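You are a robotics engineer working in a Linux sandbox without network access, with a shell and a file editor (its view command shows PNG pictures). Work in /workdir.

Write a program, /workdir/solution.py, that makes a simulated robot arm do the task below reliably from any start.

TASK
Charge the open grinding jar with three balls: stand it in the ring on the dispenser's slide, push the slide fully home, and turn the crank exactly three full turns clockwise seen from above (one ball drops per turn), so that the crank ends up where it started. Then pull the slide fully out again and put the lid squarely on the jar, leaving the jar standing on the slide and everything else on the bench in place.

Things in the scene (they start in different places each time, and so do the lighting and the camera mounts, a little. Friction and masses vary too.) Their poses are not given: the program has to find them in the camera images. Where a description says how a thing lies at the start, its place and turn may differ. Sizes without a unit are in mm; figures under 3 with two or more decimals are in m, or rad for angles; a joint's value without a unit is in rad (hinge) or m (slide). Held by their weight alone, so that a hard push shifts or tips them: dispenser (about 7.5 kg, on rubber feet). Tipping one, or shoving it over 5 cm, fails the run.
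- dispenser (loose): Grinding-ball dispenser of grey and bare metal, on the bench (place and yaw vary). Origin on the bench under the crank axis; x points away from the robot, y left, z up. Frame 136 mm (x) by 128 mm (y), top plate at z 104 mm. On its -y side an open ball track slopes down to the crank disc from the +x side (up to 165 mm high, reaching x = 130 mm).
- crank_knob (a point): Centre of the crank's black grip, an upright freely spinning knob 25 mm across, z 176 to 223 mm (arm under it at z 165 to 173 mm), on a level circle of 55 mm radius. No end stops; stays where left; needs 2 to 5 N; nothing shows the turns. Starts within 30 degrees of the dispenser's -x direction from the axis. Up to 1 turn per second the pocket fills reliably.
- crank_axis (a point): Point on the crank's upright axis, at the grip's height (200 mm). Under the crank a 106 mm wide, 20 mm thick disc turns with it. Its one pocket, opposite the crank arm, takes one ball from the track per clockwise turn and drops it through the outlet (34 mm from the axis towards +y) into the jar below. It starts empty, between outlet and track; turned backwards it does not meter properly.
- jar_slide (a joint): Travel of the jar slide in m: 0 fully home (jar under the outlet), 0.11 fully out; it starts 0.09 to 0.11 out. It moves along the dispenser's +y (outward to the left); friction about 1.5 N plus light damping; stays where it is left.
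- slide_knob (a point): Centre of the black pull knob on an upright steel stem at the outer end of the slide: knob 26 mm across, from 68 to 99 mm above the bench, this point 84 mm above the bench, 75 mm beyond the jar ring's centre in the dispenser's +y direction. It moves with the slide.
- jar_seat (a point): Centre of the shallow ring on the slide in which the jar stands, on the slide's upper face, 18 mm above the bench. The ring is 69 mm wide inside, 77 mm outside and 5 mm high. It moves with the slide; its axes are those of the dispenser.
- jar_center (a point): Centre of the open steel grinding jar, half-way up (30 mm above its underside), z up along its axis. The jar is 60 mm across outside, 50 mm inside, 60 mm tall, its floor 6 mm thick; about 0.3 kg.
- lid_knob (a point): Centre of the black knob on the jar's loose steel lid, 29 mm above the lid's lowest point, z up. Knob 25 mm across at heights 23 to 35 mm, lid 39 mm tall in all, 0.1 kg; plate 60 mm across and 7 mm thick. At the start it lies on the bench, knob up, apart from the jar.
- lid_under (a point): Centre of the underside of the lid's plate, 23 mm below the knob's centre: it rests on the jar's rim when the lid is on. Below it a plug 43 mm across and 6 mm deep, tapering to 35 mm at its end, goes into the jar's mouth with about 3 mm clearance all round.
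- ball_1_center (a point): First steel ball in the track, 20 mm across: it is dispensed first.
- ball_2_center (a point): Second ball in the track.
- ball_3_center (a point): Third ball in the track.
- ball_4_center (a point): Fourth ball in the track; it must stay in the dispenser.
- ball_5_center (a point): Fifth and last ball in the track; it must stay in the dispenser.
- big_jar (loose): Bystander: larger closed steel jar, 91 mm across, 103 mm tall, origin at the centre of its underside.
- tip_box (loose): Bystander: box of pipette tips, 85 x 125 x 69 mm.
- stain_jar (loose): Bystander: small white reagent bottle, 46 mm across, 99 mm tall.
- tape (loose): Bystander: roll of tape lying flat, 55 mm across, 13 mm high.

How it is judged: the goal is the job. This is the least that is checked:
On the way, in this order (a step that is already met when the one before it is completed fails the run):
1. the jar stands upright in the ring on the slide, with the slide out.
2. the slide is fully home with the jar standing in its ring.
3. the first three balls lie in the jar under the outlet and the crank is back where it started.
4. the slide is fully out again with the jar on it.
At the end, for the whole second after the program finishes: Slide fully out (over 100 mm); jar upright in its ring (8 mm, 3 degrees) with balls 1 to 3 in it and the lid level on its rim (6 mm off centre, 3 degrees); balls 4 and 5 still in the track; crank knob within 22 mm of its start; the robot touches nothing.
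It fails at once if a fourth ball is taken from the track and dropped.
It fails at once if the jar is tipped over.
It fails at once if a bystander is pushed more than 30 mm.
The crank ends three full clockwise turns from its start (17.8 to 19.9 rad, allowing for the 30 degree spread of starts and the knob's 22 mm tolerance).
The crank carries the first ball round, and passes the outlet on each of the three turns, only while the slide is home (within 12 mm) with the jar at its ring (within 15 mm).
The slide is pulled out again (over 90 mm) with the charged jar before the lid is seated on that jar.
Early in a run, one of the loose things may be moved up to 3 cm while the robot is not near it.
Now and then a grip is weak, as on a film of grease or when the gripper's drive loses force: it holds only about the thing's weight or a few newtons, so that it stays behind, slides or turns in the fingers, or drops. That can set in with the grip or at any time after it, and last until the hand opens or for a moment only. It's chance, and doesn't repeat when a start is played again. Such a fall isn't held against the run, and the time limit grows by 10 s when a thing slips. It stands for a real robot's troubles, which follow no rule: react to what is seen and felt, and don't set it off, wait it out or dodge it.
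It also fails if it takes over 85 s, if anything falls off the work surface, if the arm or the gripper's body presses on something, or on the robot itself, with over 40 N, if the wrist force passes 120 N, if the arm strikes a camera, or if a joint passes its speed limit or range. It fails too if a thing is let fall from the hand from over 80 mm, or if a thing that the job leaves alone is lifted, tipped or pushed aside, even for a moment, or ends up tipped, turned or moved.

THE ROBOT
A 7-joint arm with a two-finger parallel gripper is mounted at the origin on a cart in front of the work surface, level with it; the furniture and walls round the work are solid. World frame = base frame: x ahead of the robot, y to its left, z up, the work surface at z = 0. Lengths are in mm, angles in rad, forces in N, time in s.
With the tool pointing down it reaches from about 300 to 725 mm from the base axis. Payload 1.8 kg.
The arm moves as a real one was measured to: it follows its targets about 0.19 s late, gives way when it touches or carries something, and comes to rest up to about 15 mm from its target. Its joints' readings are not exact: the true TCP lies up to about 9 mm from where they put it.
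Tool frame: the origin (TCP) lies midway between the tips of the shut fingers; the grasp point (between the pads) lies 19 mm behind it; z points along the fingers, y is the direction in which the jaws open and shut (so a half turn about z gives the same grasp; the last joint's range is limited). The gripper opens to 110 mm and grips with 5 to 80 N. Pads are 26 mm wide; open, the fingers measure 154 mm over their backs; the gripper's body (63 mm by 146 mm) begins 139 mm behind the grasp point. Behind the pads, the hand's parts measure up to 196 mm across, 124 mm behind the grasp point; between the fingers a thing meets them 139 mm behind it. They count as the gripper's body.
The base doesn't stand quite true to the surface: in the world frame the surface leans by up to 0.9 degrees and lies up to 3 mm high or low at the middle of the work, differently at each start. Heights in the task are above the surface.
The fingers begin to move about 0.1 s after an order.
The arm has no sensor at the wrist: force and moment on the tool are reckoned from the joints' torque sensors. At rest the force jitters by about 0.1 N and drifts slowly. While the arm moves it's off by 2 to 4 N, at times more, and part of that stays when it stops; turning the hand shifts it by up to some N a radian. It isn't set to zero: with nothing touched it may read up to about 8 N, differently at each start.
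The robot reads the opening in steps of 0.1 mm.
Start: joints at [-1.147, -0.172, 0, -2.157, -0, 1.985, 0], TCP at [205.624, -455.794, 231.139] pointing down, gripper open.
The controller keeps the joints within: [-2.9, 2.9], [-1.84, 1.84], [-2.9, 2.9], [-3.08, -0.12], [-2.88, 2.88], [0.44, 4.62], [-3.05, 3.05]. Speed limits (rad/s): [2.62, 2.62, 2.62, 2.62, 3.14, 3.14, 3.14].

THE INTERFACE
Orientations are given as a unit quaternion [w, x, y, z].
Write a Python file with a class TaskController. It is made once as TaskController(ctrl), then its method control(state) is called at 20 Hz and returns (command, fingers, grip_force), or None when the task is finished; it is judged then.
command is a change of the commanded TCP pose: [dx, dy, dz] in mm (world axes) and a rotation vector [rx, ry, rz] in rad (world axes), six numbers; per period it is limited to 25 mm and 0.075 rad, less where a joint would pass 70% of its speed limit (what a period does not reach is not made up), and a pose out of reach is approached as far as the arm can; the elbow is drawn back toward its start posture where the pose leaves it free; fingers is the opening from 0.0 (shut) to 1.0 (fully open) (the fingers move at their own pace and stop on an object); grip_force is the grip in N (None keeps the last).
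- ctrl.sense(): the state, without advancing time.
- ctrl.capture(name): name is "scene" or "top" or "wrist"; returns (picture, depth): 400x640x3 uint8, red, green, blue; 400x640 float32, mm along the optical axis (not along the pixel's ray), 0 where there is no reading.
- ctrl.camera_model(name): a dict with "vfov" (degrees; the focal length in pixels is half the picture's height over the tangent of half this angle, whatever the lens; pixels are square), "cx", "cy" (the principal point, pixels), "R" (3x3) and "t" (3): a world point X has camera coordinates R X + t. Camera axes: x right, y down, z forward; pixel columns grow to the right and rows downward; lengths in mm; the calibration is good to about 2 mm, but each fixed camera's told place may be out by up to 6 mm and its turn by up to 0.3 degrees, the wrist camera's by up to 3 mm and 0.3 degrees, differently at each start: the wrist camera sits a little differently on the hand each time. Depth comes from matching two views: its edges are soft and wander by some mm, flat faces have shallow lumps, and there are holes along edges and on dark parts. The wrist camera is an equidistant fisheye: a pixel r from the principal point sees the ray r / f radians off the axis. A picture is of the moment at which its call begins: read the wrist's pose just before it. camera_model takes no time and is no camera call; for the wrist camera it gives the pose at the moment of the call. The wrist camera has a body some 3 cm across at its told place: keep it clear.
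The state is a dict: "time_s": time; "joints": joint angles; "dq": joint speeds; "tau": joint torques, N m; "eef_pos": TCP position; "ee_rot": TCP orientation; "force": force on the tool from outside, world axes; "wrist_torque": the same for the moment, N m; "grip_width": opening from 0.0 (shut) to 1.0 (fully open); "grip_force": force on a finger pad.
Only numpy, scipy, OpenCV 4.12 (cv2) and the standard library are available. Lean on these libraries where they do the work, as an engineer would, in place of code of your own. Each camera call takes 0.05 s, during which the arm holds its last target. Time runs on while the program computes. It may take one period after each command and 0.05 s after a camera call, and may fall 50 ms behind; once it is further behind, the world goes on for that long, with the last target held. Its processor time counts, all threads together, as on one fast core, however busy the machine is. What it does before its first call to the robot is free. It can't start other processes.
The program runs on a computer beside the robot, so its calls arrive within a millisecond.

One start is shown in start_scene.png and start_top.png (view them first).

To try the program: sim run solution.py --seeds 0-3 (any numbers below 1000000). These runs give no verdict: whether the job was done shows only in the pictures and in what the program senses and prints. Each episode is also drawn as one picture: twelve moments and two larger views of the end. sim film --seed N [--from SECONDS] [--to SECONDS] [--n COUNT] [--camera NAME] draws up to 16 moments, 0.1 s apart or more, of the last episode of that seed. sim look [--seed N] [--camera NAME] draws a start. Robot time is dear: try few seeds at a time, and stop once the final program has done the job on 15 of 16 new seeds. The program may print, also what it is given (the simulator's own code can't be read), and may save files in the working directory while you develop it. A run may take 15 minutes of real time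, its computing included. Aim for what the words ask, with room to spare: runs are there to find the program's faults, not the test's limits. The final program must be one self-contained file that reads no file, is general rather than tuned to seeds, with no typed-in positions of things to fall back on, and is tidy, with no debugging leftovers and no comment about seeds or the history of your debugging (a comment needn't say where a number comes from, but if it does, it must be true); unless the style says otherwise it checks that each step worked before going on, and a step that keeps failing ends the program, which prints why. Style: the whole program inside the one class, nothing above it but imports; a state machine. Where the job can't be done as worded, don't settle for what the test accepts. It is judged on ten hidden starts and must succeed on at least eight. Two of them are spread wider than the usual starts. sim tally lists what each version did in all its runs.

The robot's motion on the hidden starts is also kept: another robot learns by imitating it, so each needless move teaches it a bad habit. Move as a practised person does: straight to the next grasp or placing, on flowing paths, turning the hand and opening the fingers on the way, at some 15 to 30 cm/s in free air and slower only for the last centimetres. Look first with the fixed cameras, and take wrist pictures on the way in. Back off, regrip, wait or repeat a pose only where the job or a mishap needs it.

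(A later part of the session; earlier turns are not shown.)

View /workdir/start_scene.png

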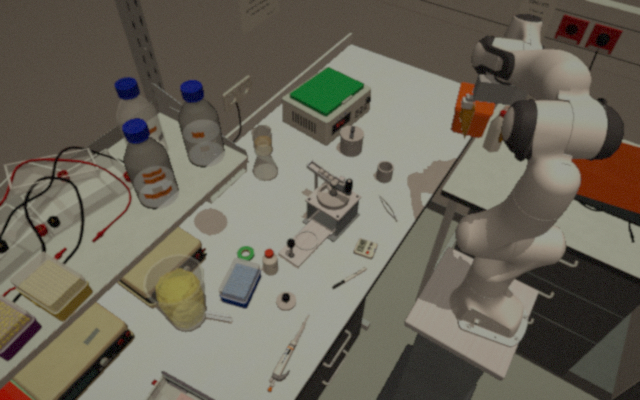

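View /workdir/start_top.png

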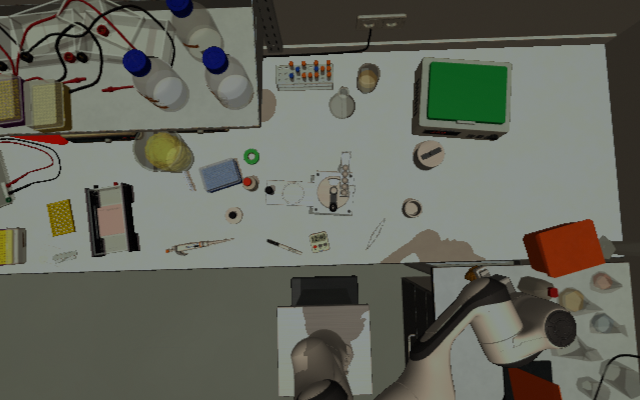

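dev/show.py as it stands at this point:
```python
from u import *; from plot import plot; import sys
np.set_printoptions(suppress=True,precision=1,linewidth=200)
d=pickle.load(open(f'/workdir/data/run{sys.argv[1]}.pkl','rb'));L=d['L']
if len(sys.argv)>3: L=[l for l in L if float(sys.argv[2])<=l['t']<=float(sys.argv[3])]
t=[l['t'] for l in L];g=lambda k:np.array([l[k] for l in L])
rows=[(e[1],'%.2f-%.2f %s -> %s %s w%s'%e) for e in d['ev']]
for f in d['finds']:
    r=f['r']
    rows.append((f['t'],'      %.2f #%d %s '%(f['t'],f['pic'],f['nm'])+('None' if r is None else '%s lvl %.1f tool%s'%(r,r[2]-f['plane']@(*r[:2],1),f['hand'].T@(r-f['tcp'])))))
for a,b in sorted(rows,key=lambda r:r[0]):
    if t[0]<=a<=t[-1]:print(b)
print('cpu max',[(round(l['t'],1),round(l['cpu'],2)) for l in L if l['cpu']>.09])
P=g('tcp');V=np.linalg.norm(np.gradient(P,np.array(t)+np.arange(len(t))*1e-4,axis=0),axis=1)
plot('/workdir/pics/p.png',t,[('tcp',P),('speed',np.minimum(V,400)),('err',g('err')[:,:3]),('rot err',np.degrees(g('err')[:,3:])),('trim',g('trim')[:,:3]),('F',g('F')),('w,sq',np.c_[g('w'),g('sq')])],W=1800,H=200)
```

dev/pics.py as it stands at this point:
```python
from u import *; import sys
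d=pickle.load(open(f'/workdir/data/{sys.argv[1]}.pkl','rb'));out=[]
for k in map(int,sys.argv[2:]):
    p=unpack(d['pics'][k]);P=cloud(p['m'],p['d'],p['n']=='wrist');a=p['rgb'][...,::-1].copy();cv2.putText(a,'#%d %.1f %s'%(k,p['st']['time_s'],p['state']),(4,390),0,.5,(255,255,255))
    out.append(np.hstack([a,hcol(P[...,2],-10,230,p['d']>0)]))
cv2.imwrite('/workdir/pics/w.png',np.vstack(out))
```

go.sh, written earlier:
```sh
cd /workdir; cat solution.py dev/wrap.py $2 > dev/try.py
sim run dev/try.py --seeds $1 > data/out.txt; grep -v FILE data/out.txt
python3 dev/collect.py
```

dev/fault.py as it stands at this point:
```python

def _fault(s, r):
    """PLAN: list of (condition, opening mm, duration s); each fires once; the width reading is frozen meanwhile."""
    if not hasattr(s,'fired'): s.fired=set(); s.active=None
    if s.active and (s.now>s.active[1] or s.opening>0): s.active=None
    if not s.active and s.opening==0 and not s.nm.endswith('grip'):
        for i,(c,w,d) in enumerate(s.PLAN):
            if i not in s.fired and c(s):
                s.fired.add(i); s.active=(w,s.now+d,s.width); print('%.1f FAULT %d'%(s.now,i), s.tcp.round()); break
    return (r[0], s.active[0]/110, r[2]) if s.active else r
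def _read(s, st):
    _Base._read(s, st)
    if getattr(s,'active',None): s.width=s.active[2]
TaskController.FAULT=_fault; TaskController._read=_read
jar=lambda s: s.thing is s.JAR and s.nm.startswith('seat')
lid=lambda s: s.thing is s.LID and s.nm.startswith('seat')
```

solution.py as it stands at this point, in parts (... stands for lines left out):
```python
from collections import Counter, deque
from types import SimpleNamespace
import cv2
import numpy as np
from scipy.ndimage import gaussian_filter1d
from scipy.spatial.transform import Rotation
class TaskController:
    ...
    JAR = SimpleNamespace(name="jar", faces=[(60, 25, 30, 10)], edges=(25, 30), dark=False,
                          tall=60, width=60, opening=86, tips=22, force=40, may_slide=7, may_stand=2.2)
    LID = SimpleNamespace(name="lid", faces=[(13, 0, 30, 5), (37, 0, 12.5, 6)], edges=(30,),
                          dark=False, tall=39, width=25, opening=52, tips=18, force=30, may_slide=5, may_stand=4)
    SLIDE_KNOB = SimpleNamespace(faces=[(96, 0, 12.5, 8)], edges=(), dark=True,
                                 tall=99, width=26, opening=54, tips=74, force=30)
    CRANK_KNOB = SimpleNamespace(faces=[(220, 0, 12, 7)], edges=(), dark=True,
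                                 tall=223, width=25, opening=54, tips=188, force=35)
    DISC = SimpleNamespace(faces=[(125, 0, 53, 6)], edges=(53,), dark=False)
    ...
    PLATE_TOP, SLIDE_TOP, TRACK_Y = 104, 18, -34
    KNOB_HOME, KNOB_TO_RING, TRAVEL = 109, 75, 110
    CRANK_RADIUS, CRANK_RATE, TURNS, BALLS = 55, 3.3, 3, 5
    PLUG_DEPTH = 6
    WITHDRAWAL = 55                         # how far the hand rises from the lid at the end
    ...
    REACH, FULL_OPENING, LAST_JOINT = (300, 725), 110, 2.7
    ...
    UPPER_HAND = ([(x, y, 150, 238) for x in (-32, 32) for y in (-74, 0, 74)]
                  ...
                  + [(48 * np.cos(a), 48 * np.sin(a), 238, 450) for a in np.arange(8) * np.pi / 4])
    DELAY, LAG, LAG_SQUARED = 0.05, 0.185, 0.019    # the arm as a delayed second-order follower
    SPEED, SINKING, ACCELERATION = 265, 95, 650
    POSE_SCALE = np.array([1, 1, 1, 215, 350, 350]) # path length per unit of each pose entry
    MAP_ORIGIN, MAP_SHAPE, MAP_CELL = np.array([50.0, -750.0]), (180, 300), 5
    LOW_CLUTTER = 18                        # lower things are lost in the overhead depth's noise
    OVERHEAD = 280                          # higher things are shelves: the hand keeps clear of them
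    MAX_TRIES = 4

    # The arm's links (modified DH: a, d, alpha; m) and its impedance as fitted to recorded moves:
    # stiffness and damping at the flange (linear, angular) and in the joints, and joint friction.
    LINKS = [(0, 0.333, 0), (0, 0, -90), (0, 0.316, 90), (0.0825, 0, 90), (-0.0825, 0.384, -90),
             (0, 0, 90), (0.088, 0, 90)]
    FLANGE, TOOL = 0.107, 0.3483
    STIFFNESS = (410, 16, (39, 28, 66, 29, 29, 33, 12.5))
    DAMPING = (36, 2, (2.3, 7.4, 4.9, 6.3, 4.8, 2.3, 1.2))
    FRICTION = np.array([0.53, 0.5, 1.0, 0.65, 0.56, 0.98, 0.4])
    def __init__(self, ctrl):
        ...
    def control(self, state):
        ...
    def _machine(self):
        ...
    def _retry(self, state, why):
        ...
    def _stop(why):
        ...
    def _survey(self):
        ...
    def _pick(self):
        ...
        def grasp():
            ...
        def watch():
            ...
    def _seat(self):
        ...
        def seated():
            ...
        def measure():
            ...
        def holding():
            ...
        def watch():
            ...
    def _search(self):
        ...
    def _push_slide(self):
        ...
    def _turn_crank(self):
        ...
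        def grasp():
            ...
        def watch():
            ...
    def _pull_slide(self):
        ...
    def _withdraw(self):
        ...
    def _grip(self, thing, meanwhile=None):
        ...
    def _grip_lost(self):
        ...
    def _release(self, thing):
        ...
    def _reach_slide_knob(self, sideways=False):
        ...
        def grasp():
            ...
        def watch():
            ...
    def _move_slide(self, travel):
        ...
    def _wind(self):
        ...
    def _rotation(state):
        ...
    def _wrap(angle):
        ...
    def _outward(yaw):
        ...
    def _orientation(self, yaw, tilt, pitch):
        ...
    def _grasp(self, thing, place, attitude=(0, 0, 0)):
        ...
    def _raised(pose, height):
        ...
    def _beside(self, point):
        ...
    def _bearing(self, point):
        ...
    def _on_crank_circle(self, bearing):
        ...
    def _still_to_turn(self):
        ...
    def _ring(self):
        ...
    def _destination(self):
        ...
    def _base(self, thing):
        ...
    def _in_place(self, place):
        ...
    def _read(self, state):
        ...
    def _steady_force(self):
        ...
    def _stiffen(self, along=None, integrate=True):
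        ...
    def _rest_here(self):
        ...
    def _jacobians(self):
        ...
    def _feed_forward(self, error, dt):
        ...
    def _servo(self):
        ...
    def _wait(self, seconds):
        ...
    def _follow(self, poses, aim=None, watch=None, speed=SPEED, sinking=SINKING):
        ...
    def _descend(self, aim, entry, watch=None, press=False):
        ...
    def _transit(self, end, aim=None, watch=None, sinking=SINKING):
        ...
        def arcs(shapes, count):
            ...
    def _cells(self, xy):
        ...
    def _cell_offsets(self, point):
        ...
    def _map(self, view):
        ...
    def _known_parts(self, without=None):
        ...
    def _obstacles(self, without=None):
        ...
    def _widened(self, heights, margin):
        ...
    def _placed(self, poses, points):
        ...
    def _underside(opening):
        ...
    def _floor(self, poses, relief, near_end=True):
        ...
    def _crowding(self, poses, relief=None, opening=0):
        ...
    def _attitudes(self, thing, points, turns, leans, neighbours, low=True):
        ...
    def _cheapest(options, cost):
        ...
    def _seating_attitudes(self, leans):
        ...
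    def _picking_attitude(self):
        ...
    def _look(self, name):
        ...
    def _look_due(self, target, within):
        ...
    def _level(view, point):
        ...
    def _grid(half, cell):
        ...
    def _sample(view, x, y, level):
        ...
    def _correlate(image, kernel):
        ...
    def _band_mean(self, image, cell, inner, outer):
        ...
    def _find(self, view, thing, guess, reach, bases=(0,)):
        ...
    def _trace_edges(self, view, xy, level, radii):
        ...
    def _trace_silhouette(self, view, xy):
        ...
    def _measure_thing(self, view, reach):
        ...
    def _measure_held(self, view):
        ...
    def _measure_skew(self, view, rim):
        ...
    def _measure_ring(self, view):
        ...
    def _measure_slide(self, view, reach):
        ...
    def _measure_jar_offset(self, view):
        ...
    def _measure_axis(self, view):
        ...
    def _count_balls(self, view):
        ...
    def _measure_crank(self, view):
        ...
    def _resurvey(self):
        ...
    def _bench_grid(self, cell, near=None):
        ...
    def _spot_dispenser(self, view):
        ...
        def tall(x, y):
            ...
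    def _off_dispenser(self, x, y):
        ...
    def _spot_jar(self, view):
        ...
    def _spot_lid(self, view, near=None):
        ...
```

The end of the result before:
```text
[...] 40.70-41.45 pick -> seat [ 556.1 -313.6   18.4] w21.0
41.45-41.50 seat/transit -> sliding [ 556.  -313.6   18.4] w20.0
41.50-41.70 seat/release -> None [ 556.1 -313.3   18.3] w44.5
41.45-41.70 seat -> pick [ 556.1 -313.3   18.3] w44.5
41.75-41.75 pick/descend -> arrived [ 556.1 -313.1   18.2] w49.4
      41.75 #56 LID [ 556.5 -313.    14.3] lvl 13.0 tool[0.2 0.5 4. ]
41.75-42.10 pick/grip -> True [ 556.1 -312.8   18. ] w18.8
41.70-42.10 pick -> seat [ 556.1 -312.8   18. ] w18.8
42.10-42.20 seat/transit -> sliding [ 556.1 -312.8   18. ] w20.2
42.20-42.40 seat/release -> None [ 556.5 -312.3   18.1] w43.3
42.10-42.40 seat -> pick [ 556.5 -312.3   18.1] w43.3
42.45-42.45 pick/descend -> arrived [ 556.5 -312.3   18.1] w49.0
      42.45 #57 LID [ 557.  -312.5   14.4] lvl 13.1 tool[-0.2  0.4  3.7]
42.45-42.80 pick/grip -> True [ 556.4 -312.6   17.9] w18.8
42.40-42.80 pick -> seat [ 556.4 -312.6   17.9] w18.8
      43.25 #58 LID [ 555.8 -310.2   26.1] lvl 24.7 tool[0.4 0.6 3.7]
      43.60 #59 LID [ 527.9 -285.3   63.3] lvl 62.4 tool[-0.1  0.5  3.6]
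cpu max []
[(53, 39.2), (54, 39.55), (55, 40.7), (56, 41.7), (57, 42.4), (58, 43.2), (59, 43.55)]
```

```bash
cd /workdir && sed -i 's/MAX_TRIES = 4/MAX_TRIES = 6/' solution.py && sed -i "s/s.active=(w,s.now+d,s.width)/s.active=(w,s.now+d,s.width,s.squeeze)/; s/s.width=s.active\[2\]/s.width,s.squeeze=s.active[2:]/" dev/fault.py
(cat dev/fault.py; cat <<'EOF'
TaskController.PLAN=[(jar,61,0.6),
 (lambda s: jar(s) and 0 in s.fired and s.tries and 75<s.tcp[2]<95, 64, 0.25),
 (lambda s: s.nm=='wind' and s.turned>16.8, 27, 0.4),
 (lid,26,0.55),
 (lambda s: lid(s) and 3 in s.fired and not s.active and 62<s.tcp[2]<85 and len(s.tries)>3, 30, 0.2)]
EOF
) > dev/f2.py
(cat dev/fault.py; cat <<'EOF'
TaskController.PLAN=[(lambda s: jar(s) and s.tcp[2]>100, 61, 0.04),
 (lambda s: jar(s) and s._beside(s._ring())<25 and s.tcp[2]<75, 64, 0.25),
 (lambda s: lid(s) and s._beside(s._ring())<25 and s.tcp[2]<125, 30, 0.2)]
EOF
) > dev/f3.py
bash dev/go.sh 4 dev/f2.py; bash dev/go.sh 5 dev/f3.py; cd dev; python3 show.py 4 | grep -v '^      '|grep -v ring;  python3 show.py 5 | grep -v '^      '|grep -v ring
```

```text
seed 4: ran (47.09 s, 0.79 s of it while the program computed)
  peaks (forces smoothed over 0.04 s; joint_speed as a share of its limit): {'wrist_N': 8.47, 'joint_speed': 0.35}
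  printed:
    3.2 FAULT 0 [ 418. -316.   28.]
    3.9 s: the grip on the jar is weak; trying again
    5.5 FAULT 1 [ 423. -299.   77.]
    5.8 s: the jar slipped out of the fingers; trying again
    in_place jar [ 2.1  1.  -1.3] True
    balls 2
    25.6 FAULT 2 [625. -51. 192.]
    26.4 s: the crank's knob slipped or stuck; trying again
    36.5 FAULT 3 [478. 324.  23.]
    37.2 s: the grip on the lid is weak; trying again
    38.7 FAULT 4 [484. 317.  65.]
    39.0 s: the lid slipped out of the fingers; trying again
    in_place lid [-133.6  137.2  -72.8] False
    in_place lid [ 1.1 -2.8  0.2] True
    Done: the jar is charged and closed.
seed 4 drawn, picture: /workdir/pics/film_55_4.png
1 run
seed 5: ran (11.28 s, 0.43 s of it while the program computed)
  peaks (forces smoothed over 0.04 s; joint_speed as a share of its limit): {'wrist_N': 5.13, 'joint_speed': 0.26}
  printed:
    5.2 FAULT 0 [ 611. -268.  104.]
    5.4 s: the jar slipped out of the fingers; trying again
    Stopped: the jar is not standing upright anywhere in view
seed 5 drawn, picture: /workdir/pics/film_56_5.png
1 run
0.00-0.05 survey -> pick [ 205.9 -456.3  232. ] w109.9
0.05-2.14 pick/transit -> None [ 407.9 -321.    96.9] w86.0
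2.14-2.89 pick/descend -> arrived [ 418.7 -316.2   30.7] w86.0
2.89-3.22 pick/grip -> True [ 418.3 -316.1   27.9] w57.7
0.05-3.22 pick -> seat [ 418.3 -316.1   27.9] w57.7
3.22-3.67 seat/transit -> sliding [ 418.1 -315.3   46.2] w57.7
3.67-3.87 seat/release -> None [ 421.8 -315.8   67. ] w80.4
3.22-3.87 seat -> pick [ 421.8 -315.8   67. ] w80.4
3.92-4.42 pick/descend -> arrived [ 417.3 -313.5   31.1] w86.0
4.42-4.76 pick/grip -> True [ 417.6 -313.6   28.4] w57.6
3.87-4.76 pick -> seat [ 417.6 -313.6   28.4] w57.6
4.76-5.81 seat/transit -> dropped [ 420.7 -230.6   84.1] w64.0
4.76-5.81 seat -> search [ 420.7 -230.6   84.1] w64.0
5.81-6.56 search/transit -> None [ 424.4 -230.   158.4] w0.4
5.81-6.86 search -> pick [ 418.2 -240.   167.1] w66.2
6.86-7.95 pick/transit -> None [ 417.3 -247.2   87.2] w86.0
7.95-8.75 pick/descend -> arrived [ 416.4 -250.2   26.8] w86.0
8.75-9.09 pick/grip -> True [ 416.8 -250.9   25.5] w56.1
6.86-9.09 pick -> seat [ 416.8 -250.9   25.5] w56.1
9.09-12.09 seat/transit -> None [601.7 137.5  84.5] w56.1
12.09-13.09 seat/descend -> touched [611.9 136.4  41.8] w56.1
13.14-13.34 seat/release -> None [612.8 136.5  42.2] w78.2
9.09-13.34 seat -> push_slide [612.8 136.5  42.2] w78.2
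13.34-14.49 push_slide/transit -> None [601.9 205.6 131.2] w86.0
14.49-15.14 push_slide/descend -> arrived [604.1 215.3  79.7] w54.0
15.19-15.54 move_slide/grip -> True [603.7 216.7  77. ] w20.7
17.34-17.54 move_slide/release -> None [613.8 118.8  77.3] w44.3
15.19-17.59 move_slide -> True [614.  119.   77.3] w50.6
13.34-17.59 push_slide -> turn_crank [614.  119.   77.3] w50.6
17.59-18.99 turn_crank/transit -> None [569.5  30.5 257.6] w54.0
18.99-19.74 turn_crank/descend -> arrived [570.2  20.1 193.1] w54.0
19.74-20.09 turn_crank/grip -> True [570.9  19.9 191.4] w20.6
20.09-26.14 wind -> False [572.2  14.  191.4] w27.0
26.14-26.34 turn_crank/release -> None [573.5  25.9 190.3] w42.6
17.59-26.39 turn_crank -> turn_crank [573.9  25.6 190.2] w50.0
26.39-27.19 turn_crank/transit -> None [580.3 -16.6 257.7] w54.0
27.19-27.94 turn_crank/descend -> arrived [579.3 -28.9 193.3] w54.0
27.94-28.24 turn_crank/grip -> True [580.1 -29.5 191.6] w20.5
28.24-29.04 wind -> True [570.9  21.8 191.5] w20.5
29.04-29.24 turn_crank/release -> None [573.7  27.7 191.5] w44.2
26.39-29.29 turn_crank -> pull_slide [573.7  26.9 191.5] w50.6
29.29-30.84 pull_slide/transit -> None [606.2 112.5 134.3] w54.0
30.84-31.49 pull_slide/descend -> arrived [613.4 116.4  80.2] w54.0
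31.49-31.84 move_slide/grip -> True [613.7 116.4  76.5] w20.7
33.74-33.94 move_slide/release -> None [602.8 226.6  76.3] w44.3
31.49-33.99 move_slide -> True [602.8 227.   76.3] w50.6
29.29-33.99 pull_slide -> pick [602.8 227.   76.3] w50.6
33.99-35.60 pick/transit -> None [483.8 316.7  74.7] w52.0
35.60-36.20 pick/descend -> arrived [477.3 323.4  25.3] w52.0
36.20-36.55 pick/grip -> True [477.8 323.6  22.8] w18.8
33.99-36.55 pick -> seat [477.8 323.6  22.8] w18.8
36.55-37.00 seat/transit -> sliding [478.8 321.7  41.4] w18.8
37.00-37.20 seat/release -> None [484.4 320.6  63.8] w46.0
36.55-37.20 seat -> pick [484.4 320.6  63.8] w46.0
37.25-37.80 pick/descend -> arrived [477.7 321.3  24.9] w52.0
37.80-38.10 pick/grip -> True [477.7 321.7  23.9] w18.8
37.20-38.10 pick -> seat [477.7 321.7  23.9] w18.8
38.10-39.00 seat/transit -> dropped [496.2 258.3  91. ] w29.8
38.10-39.00 seat -> search [496.2 258.3  91. ] w29.8
39.00-39.65 search/transit -> None [495.  264.5 144.1] w0.4
39.00-39.95 search -> pick [489.1 277.8 156.7] w48.7
39.95-40.84 pick/transit -> None [480.1 287.7  78.7] w52.0
40.84-41.44 pick/descend -> arrived [478.  291.8  26.1] w52.0
41.44-41.74 pick/grip -> True [478.2 291.8  22.9] w18.8
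39.95-41.74 pick -> seat [478.2 291.8  22.9] w18.8
41.74-43.44 seat/transit -> None [608.5 145.6 137.2] w20.1
43.44-44.64 seat/descend -> touched [615.9 149.9  93.2] w20.2
44.69-44.89 seat/release -> None [617.5 150.6  93.4] w43.3
41.74-44.89 seat -> withdraw [617.5 150.6  93.4] w43.3
44.89-45.79 withdraw -> done [617.8 150.7 152.1] w52.0
cpu max [(0.1, 0.18), (40.0, 0.11)]
0.00-0.05 survey -> pick [ 205.9 -456.3  232. ] w109.9
0.05-3.33 pick/transit -> None [ 598.1 -290.9   83.5] w86.0
3.33-4.08 pick/descend -> arrived [ 603.7 -285.6   18.8] w86.0
4.08-4.42 pick/grip -> True [ 603.8 -287.4   16.8] w56.2
0.05-4.42 pick -> seat [ 603.8 -287.4   16.8] w56.2
4.42-5.37 seat/transit -> dropped [ 613.1 -238.5  154.6] w60.4
4.42-5.37 seat -> search [ 613.1 -238.5  154.6] w60.4
5.37-6.02 search/transit -> None [ 615.8 -241.3  214.4] w0.4
6.32-9.53 search/transit -> None [ 215.7 -451.4  231.8] w86.0
5.37-9.93 search -> stopped [ 206.4 -455.7  231.8] w86.0
cpu max [(0.1, 0.18)]
```

```bash
cd /workdir/dev; python3 show.py 5 4 11; python3 - <<'EOF'
import pickle
d=pickle.load(open('/workdir/data/run5.pkl','rb'));print([(i,p['n'],round(p['st']['time_s'],2)) for i,p in enumerate(d['pics'])])
EOF
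python3 pics.py run5 0 9 10
```

View /workdir/pics/w.png

```text
3.33-4.08 pick/descend -> arrived [ 603.7 -285.6   18.8] w86.0
4.08-4.42 pick/grip -> True [ 603.8 -287.4   16.8] w56.2
0.05-4.42 pick -> seat [ 603.8 -287.4   16.8] w56.2
      4.92 #8 JAR [ 603.5 -286.2   69.8] lvl 73.0 tool[  2.    1.  -39.8]
      5.27 #9 JAR [ 612.7 -257.9  157.5] lvl 161.2 tool[  2.1   0.5 -39.9]
4.42-5.37 seat/transit -> dropped [ 613.1 -238.5  154.6] w60.4
4.42-5.37 seat -> search [ 613.1 -238.5  154.6] w60.4
5.37-6.02 search/transit -> None [ 615.8 -241.3  214.4] w0.4
      6.32 #10 JAR None
6.32-9.53 search/transit -> None [ 215.7 -451.4  231.8] w86.0
5.37-9.93 search -> stopped [ 206.4 -455.7  231.8] w86.0
cpu max []
[(0, 'top', 0.0), (1, 'wrist', 2.08), (2, 'wrist', 2.43), (3, 'wrist', 2.78), (4, 'wrist', 3.13), (5, 'wrist', 3.48), (6, 'wrist', 3.83), (7, 'top', 4.13), (8, 'wrist', 4.87), (9, 'wrist', 5.22), (10, 'wrist', 6.27), (11, 'top', 9.88)]
```

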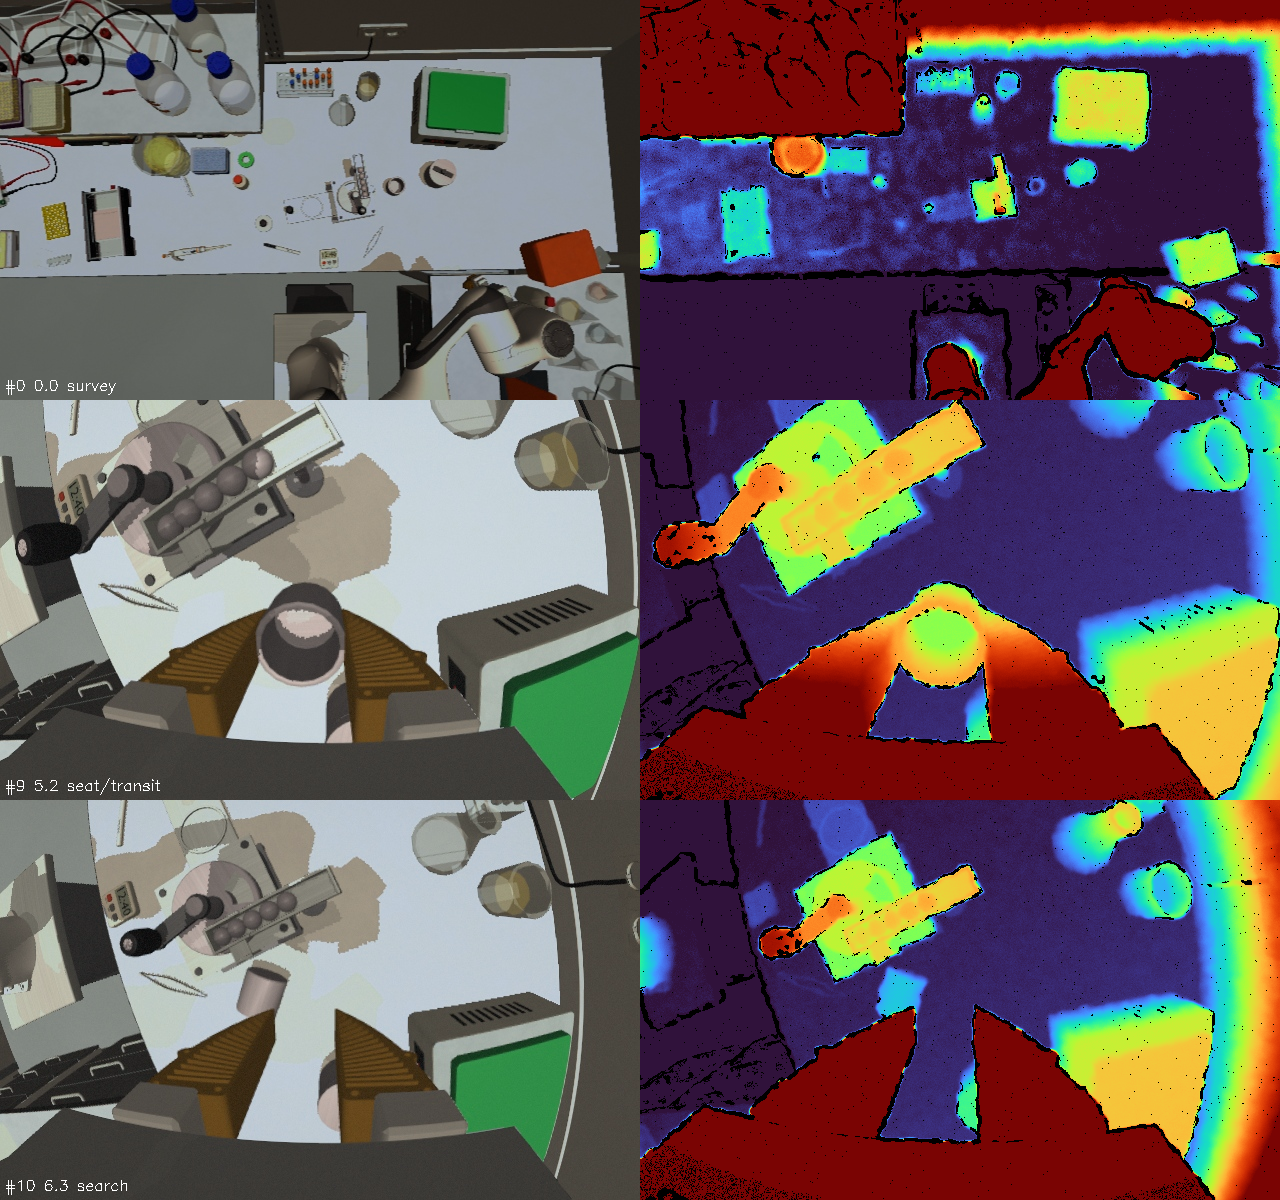

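```bash
cd /workdir/dev; python3 plan.py "list(range(21))+[23,24,26,28,31,45,51,56,60,67,73,85,88,92,94,95,97]" | cut -c1-220; python3 plan.py "[5,1,2,3,9,10,12,13]" >/dev/null
```

View /workdir/pics/p.png

```text
0 ['jar pick -90 seat 0/0 z[231, 124] xmin 323 crowd [0, 0] cpu 0.03', 'lid pick 0 seat 0/0 z[119, 136] xmin 422 crowd [0, 0] cpu 0.03', (0, 0)]
1 ['jar pick -90 seat 0/0 z[231, 203] xmin 334 crowd [0, 0] cpu 0.03', 'lid pick -15 seat 0/0 z[119, 135] xmin 452 crowd [0, 0] cpu 0.03', (0, 0)]
2 ['jar pick -90 seat 0/0 z[231, 86] xmin 392 crowd [0, 0] cpu 0.04', 'lid pick 0 seat 0/0 z[119, 135] xmin 460 crowd [0, 0] cpu 0.04', (0, 0)]
3 ['jar pick -90 seat 0/0 z[231, 153] xmin 353 crowd [0, 0] cpu 0.04', 'lid pick 0 seat 0/0 z[119, 135] xmin 491 crowd [0, 0] cpu 0.04', (0, 0)]
4 ['jar pick -105 seat -10/-12 z[231, 99] xmin 402 crowd [0, 0] cpu 0.03', 'lid pick 0 seat -10/-12 z[120, 135] xmin 464 crowd [0, 0] cpu 0.03', (0, 5)]
5 ['jar pick -30 seat 0/0 z[231, 222] xmin 511 crowd [0, 0] cpu 0.03', 'lid pick 0 seat 0/0 z[119, 135] xmin 423 crowd [0, 0] cpu 0.03', (0, 0)]
6 ['jar pick -105 seat 0/0 z[231, 124] xmin 331 crowd [0, 0] cpu 0.04', 'lid pick 0 seat 0/0 z[119, 137] xmin 525 crowd [0, 0] cpu 0.03', (0, 0)]
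7 ['jar pick -45 seat 0/0 z[231, 86] xmin 507 crowd [0, 0] cpu 0.03', 'lid pick 0 seat 0/0 z[200, 142] xmin 411 crowd [0, 0] cpu 0.03', (0, 0)]
8 ['jar pick -52 seat 0/0 z[231, 85] xmin 404 crowd [0, 0] cpu 0.04', 'lid pick 0 seat 0/0 z[153, 135] xmin 378 crowd [0, 0] cpu 0.04', (0, 0)]
9 ['jar pick -15 seat 0/0 z[231, 85] xmin 491 crowd [0, 0] cpu 0.04', 'lid pick 0 seat 0/0 z[153, 135] xmin 399 crowd [30, 0] cpu 0.04', (0, 0)]
10 ['jar pick -45 seat 0/0 z[231, 85] xmin 360 crowd [0, 0] cpu 0.04', 'lid pick 0 seat 0/0 z[119, 135] xmin 367 crowd [0, 0] cpu 0.03', (0, 0)]
11 ['jar pick -75 seat 0/0 z[231, 85] xmin 434 crowd [0, 0] cpu 0.03', 'lid pick 0 seat 0/0 z[200, 136] xmin 402 crowd [0, 0] cpu 0.03', (0, 0)]
12 ['jar pick -60 seat 0/0 z[231, 86] xmin 440 crowd [0, 0] cpu 0.03', 'lid pick -68 seat 0/0 z[119, 135] xmin 444 crowd [0, 0] cpu 0.03', (0, 0)]
13 ['jar pick -37 seat 0/0 z[231, 85] xmin 411 crowd [0, 0] cpu 0.03', 'lid pick 0 seat 0/0 z[119, 135] xmin 416 crowd [30, 0] cpu 0.03', (0, 0)]
14 ['jar pick -45 seat 0/0 z[231, 86] xmin 456 crowd [0, 0] cpu 0.03', 'lid pick 0 seat 0/0 z[119, 135] xmin 403 crowd [0, 0] cpu 0.03', (0, 0)]
15 ['jar pick -105 seat 20/18 z[231, 136] xmin 431 crowd [0, 0] cpu 0.03', 'lid pick 0 seat 30/12 z[120, 135] xmin 477 crowd [30, 30] cpu 0.03', (0, 5)]
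16 ['jar pick -112 seat 0/0 z[231, 86] xmin 330 crowd [0, 0] cpu 0.03', 'lid pick 0 seat 0/0 z[119, 135] xmin 387 crowd [0, 0] cpu 0.03', (0, 0)]
17 ['jar pick -98 seat 0/0 z[231, 86] xmin 324 crowd [0, 0] cpu 0.03', 'lid pick 30 seat 0/0 z[119, 137] xmin 498 crowd [0, 0] cpu 0.03', (0, 0)]
18 ['jar pick -120 seat 0/0 z[231, 85] xmin 333 crowd [0, 0] cpu 0.03', 'lid pick 0 seat 0/0 z[119, 137] xmin 472 crowd [0, 0] cpu 0.03', (0, 0)]
19 ['jar pick -98 seat -10/-12 z[245, 85] xmin 499 crowd [30, 0] cpu 0.03', 'lid pick 0 seat 0/0 z[200, 142] xmin 367 crowd [0, 0] cpu 0.04', (0, 0)]
20 ['jar pick -105 seat 0/0 z[231, 86] xmin 367 crowd [0, 0] cpu 0.03', 'lid pick 0 seat 0/0 z[119, 137] xmin 450 crowd [0, 0] cpu 0.04', (0, 0)]
23 ['jar pick -45 seat 0/0 z[231, 85] xmin 446 crowd [0, 0] cpu 0.03', 'lid pick 0 seat 0/0 z[153, 135] xmin 357 crowd [0, 0] cpu 0.03', (0, 0)]
24 ['jar pick -37 seat 0/0 z[231, 85] xmin 366 crowd [0, 0] cpu 0.03', 'lid pick 0 seat 0/0 z[200, 203] xmin 491 crowd [0, 0] cpu 0.03', (0, 0)]
26 ['jar pick -90 seat 0/0 z[231, 93] xmin 417 crowd [0, 30] cpu 0.03', 'lid pick 0 seat 0/0 z[121, 135] xmin 444 crowd [30, 30] cpu 0.03', (0, 10)]
28 ['jar pick -52 seat 0/-12 z[231, 86] xmin 426 crowd [230, 0] cpu 0.03', 'lid pick 0 seat 0/0 z[119, 135] xmin 394 crowd [0, 0] cpu 0.03', (0, 0)]
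31 ['jar pick -98 seat 0/-6 z[231, 138] xmin 551 crowd [30, 0] cpu 0.03', 'lid pick 0 seat 0/0 z[122, 135] xmin 444 crowd [0, 0] cpu 0.03', (0, 10)]
45 ['jar pick -45 seat 0/0 z[231, 85] xmin 405 crowd [0, 0] cpu 0.03', 'lid pick 22 seat 0/0 z[212, 142] xmin 429 crowd [30, 0] cpu 0.03', (0, 10)]
51 ['jar pick -45 seat 20/0 z[231, 85] xmin 456 crowd [0, 30] cpu 0.03', 'lid pick 8 seat -10/-6 z[120, 144] xmin 400 crowd [30, 30] cpu 0.03', (10, 5)]
56 ['jar pick -105 seat 0/0 z[231, 93] xmin 389 crowd [0, 0] cpu 0.03', 'lid pick 0 seat 0/0 z[119, 137] xmin 438 crowd [0, 0] cpu 0.03', (0, 0)]
60 ['jar pick -37 seat 0/-6 z[231, 86] xmin 508 crowd [30, 30] cpu 0.03', 'lid pick -15 seat 0/0 z[242, 136] xmin 440 crowd [0, 0] cpu 0.03', (10, 0)]
67 ['jar pick -52 seat 0/0 z[231, 85] xmin 381 crowd [0, 0] cpu 0.03', 'lid pick 0 seat 0/0 z[153, 135] xmin 411 crowd [0, 0] cpu 0.03', (0, 0)]
73 ['jar pick -45 seat 0/0 z[243, 85] xmin 445 crowd [30, 30] cpu 0.03', 'lid pick 0 seat 0/0 z[200, 153] xmin 325 crowd [0, 0] cpu 0.03', (0, 0)]
85 ['jar pick -45 seat -20/-18 z[231, 86] xmin 474 crowd [0, 30] cpu 0.03', 'lid pick -45 seat 0/-12 z[123, 155] xmin 449 crowd [0, 230] cpu 0.03', (0, 15)]
88 ['jar pick -98 seat -20/-18 z[231, 207] xmin 380 crowd [0, 30] cpu 0.03', 'lid pick -68 seat 10/-12 z[124, 135] xmin 549 crowd [30, 230] cpu 0.03', (0, 15)]
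92 ['jar pick -30 seat 0/0 z[231, 86] xmin 469 crowd [0, 0] cpu 0.03', 'lid pick 0 seat 0/0 z[153, 135] xmin 360 crowd [0, 0] cpu 0.03', (0, 0)]
94 ['jar pick -37 seat 0/0 z[231, 85] xmin 444 crowd [0, 30] cpu 0.03', 'lid pick 8 seat 0/0 z[120, 135] xmin 417 crowd [30, 30] cpu 0.03', (10, 5)]
95 ['jar pick -75 seat 0/-12 z[231, 99] xmin 516 crowd [0, 230] cpu 0.03', 'lid pick 0 seat 0/-12 z[123, 135] xmin 437 crowd [0, 230] cpu 0.03', (0, 15)]
97 ['jar pick 0 seat 0/0 z[231, 119] xmin 437 crowd [0, 0] cpu 0.03', 'lid pick 0 seat 0/0 z[153, 135] xmin 363 crowd [0, 0] cpu 0.03', (0, 0)]
```

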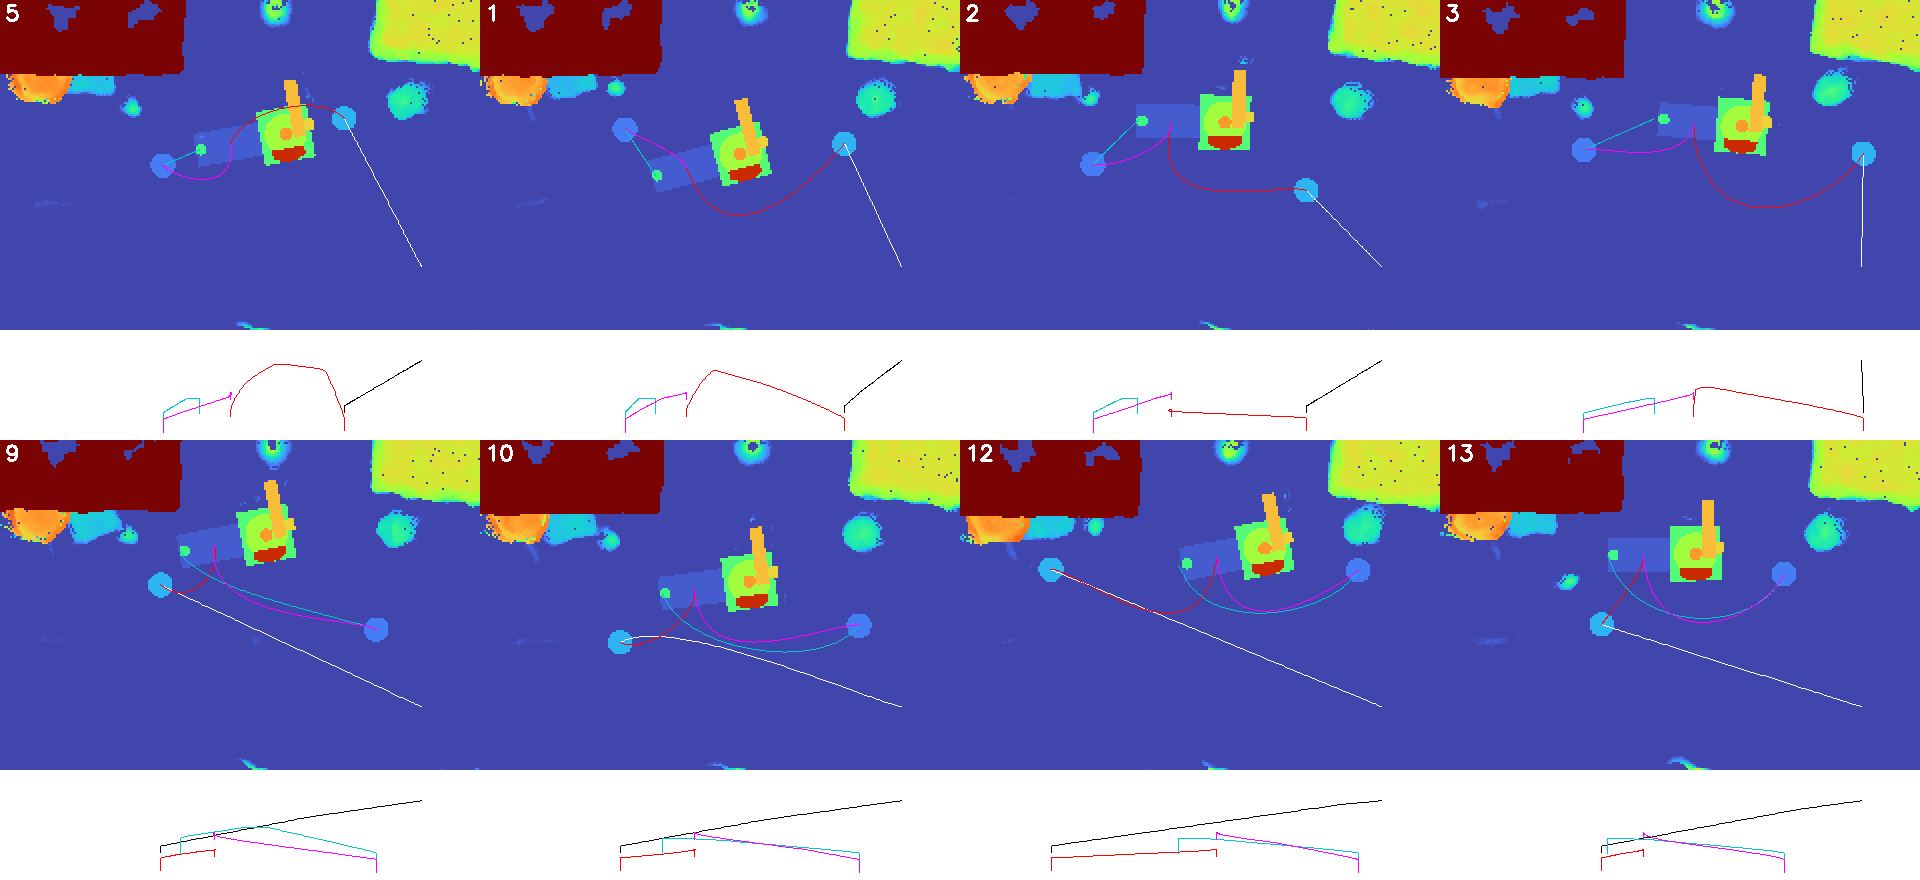

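```bash
cd /workdir; (cat dev/fault.py; cat <<'EOF'
TaskController.PLAN=[(lambda s: jar(s) and s._beside(s._ring())<25 and s.tcp[2]<75, 64, 0.25),
 (lambda s: lid(s) and s._beside(s._ring())<25 and s.tcp[2]<125, 30, 0.2)]
EOF
) > dev/f3.py; bash dev/go.sh 2 dev/f3.py; bash dev/go.sh 85,95,24; cd dev; python3 show.py 2 | grep -v '^      '|grep -v ring
```

```text
seed 2: ran (39.18 s, 0.68 s of it while the program computed)
  peaks (forces smoothed over 0.04 s; joint_speed as a share of its limit): {'wrist_N': 9.44, 'joint_speed': 0.3}
  printed:
    6.4 FAULT 0 [567.  60.  74.]
    6.8 s: the jar slipped out of the fingers; trying again
    in_place jar [ 1.9 -1.9  0.1] True
    balls 2
    32.5 FAULT 1 [568.  73. 122.]
    32.8 s: the lid slipped out of the fingers; trying again
    in_place lid [2.4 4.4 3.4] False
    in_place lid [1.  0.6 0.1] True
    Done: the jar is charged and closed.
seed 2 drawn, picture: /workdir/pics/film_57_2.png
1 run
seed 85: ran (42.83 s, 0.68 s of it while the program computed)
  peaks (forces smoothed over 0.04 s; joint_speed as a share of its limit): {'wrist_N': 8.26, 'joint_speed': 0.41}
  printed:
    6.0 s: the grip on the jar is weak; trying again
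    7.1 s: the jar slipped out of the fingers; trying again
    in_place jar [ 5.2 -4.2 -0.8] True
    balls 2
    in_place lid [1.5 1.3 0.6] True
    Done: the jar is charged and closed.
seed 95: stopped at 35.84 s: the arm or the gripper's body pressed on something with over 40 N (gripper body/arm wrist3 on shelf_2_c1) (35.84 s, 0.42 s of it while the program computed)
  peaks (forces smoothed over 0.04 s; joint_speed as a share of its limit): {'wrist_N': 23.29, 'joint_speed': 0.56}
  printed:
    in_place jar [ 3.2 -2.9 -1.2] True
    12.6 s: the slide did not go home; trying again
    balls 2
    32.2 s: the grip on the lid is weak; trying again
seed 24: ran (34.56 s, 0.36 s of it while the program computed)
  peaks (forces smoothed over 0.04 s; joint_speed as a share of its limit): {'wrist_N': 9.84, 'joint_speed': 0.41}
  printed:
    in_place jar [ 2.8  1.8 -0.6] True
    balls 2
    in_place lid [ 0.8  0.8 -0.2] True
    Done: the jar is charged and closed.
seed 24 drawn, picture: /workdir/pics/film_60_24.png
seed 85 drawn, picture: /workdir/pics/film_60_85.png
seed 95 drawn, picture: /workdir/pics/film_60_95.png
3 run
0.00-0.05 survey -> pick [ 205.9 -456.3  232. ] w109.9
0.05-2.23 pick/transit -> None [ 384.4 -283.1   85.4] w86.0
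2.23-2.98 pick/descend -> arrived [ 391.4 -276.9   21.7] w86.0
2.98-3.32 pick/grip -> True [ 390.7 -276.9   18.5] w56.5
0.05-3.32 pick -> seat [ 390.7 -276.9   18.5] w56.5
3.32-6.32 seat/transit -> None [563.9  61.7  82.3] w56.5
6.32-6.82 seat/descend -> dropped [570.6  60.4  56.2] w64.0
3.32-6.82 seat -> search [570.6  60.4  56.2] w64.0
6.82-7.57 search/transit -> None [574.4  61.4 115.9] w56.2
6.82-7.87 search -> pick [571.4  62.7 130.2] w85.1
7.97-9.12 pick/descend -> arrived [568.   60.6  43. ] w86.0
9.12-9.42 pick/grip -> True [568.3  60.2  40.7] w56.7
7.87-9.42 pick -> seat [568.3  60.2  40.7] w56.7
9.42-10.07 seat/transit -> None [574.6  60.8  75.9] w56.7
10.07-11.02 seat/descend -> touched [571.6  61.   40.4] w56.7
11.07-11.27 seat/release -> None [571.9  61.1  40.6] w78.6
9.42-11.27 seat -> push_slide [571.9  61.1  40.6] w78.6
12.02-12.17 push_slide/descend -> arrived [571.3 139.2  77.8] w76.9
12.22-12.52 move_slide/grip -> True [571.8 139.7  78.7] w22.3
14.22-14.42 move_slide/release -> None [570.   39.6  77.9] w45.2
12.22-14.47 move_slide -> True [570.4  39.5  78.3] w50.9
11.27-14.47 push_slide -> turn_crank [570.4  39.5  78.3] w50.9
14.47-15.87 turn_crank/transit -> None [513.1 -59.3 254.2] w54.0
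15.87-16.62 turn_crank/descend -> arrived [510.1 -76.  191.3] w54.0
16.62-16.97 turn_crank/grip -> True [510.4 -76.2 189.7] w21.7
16.97-23.17 wind -> True [510.4 -74.7 189.6] w21.7
23.17-23.37 turn_crank/release -> None [511.1 -70.5 188.9] w44.9
14.47-23.42 turn_crank -> pull_slide [511.1 -71.4 188.3] w50.8
23.42-25.02 pull_slide/transit -> None [566.5  31.1 136.9] w54.0
25.02-25.72 pull_slide/descend -> arrived [570.   36.9  78.7] w54.0
25.72-26.02 move_slide/grip -> True [570.1  36.9  77.1] w22.4
27.87-28.07 move_slide/release -> None [572.9 147.3  78.2] w45.2
25.72-28.12 move_slide -> True [572.8 147.5  78.2] w50.9
23.42-28.12 pull_slide -> pick [572.8 147.5  78.2] w50.9
28.12-29.62 pick/transit -> None [477.  289.8  71.2] w52.0
29.62-30.23 pick/descend -> arrived [473.  297.2  23.5] w52.0
30.23-30.57 pick/grip -> True [472.3 296.2  21. ] w21.0
28.12-30.57 pick -> seat [472.3 296.2  21. ] w21.0
30.57-32.33 seat/transit -> None [561.8  75.2 134.3] w21.0
32.33-32.83 seat/descend -> dropped [571.2  72.2 103.4] w29.9
30.57-32.83 seat -> search [571.2  72.2 103.4] w29.9
32.83-33.42 search/transit -> None [573.8  73.9 141.6] w20.5
32.83-33.73 search -> pick [575.9  74.8 164.4] w50.9
33.88-34.83 pick/descend -> arrived [574.8  75.3  98.2] w52.0
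34.83-35.17 pick/grip -> True [575.   75.7  96.8] w21.0
33.73-35.17 pick -> seat [575.   75.7  96.8] w21.0
35.17-35.77 seat/transit -> None [576.8  73.5 126.8] w21.0
35.77-36.73 seat/descend -> touched [572.3  71.2  95.8] w21.0
36.77-36.98 seat/release -> None [572.6  71.2  95.8] w43.7
35.17-36.98 seat -> withdraw [572.6  71.2  95.8] w43.7
36.98-37.88 withdraw -> done [574.1  71.7 154.5] w52.0
cpu max [(0.1, 0.18), (33.9, 0.1)]
```

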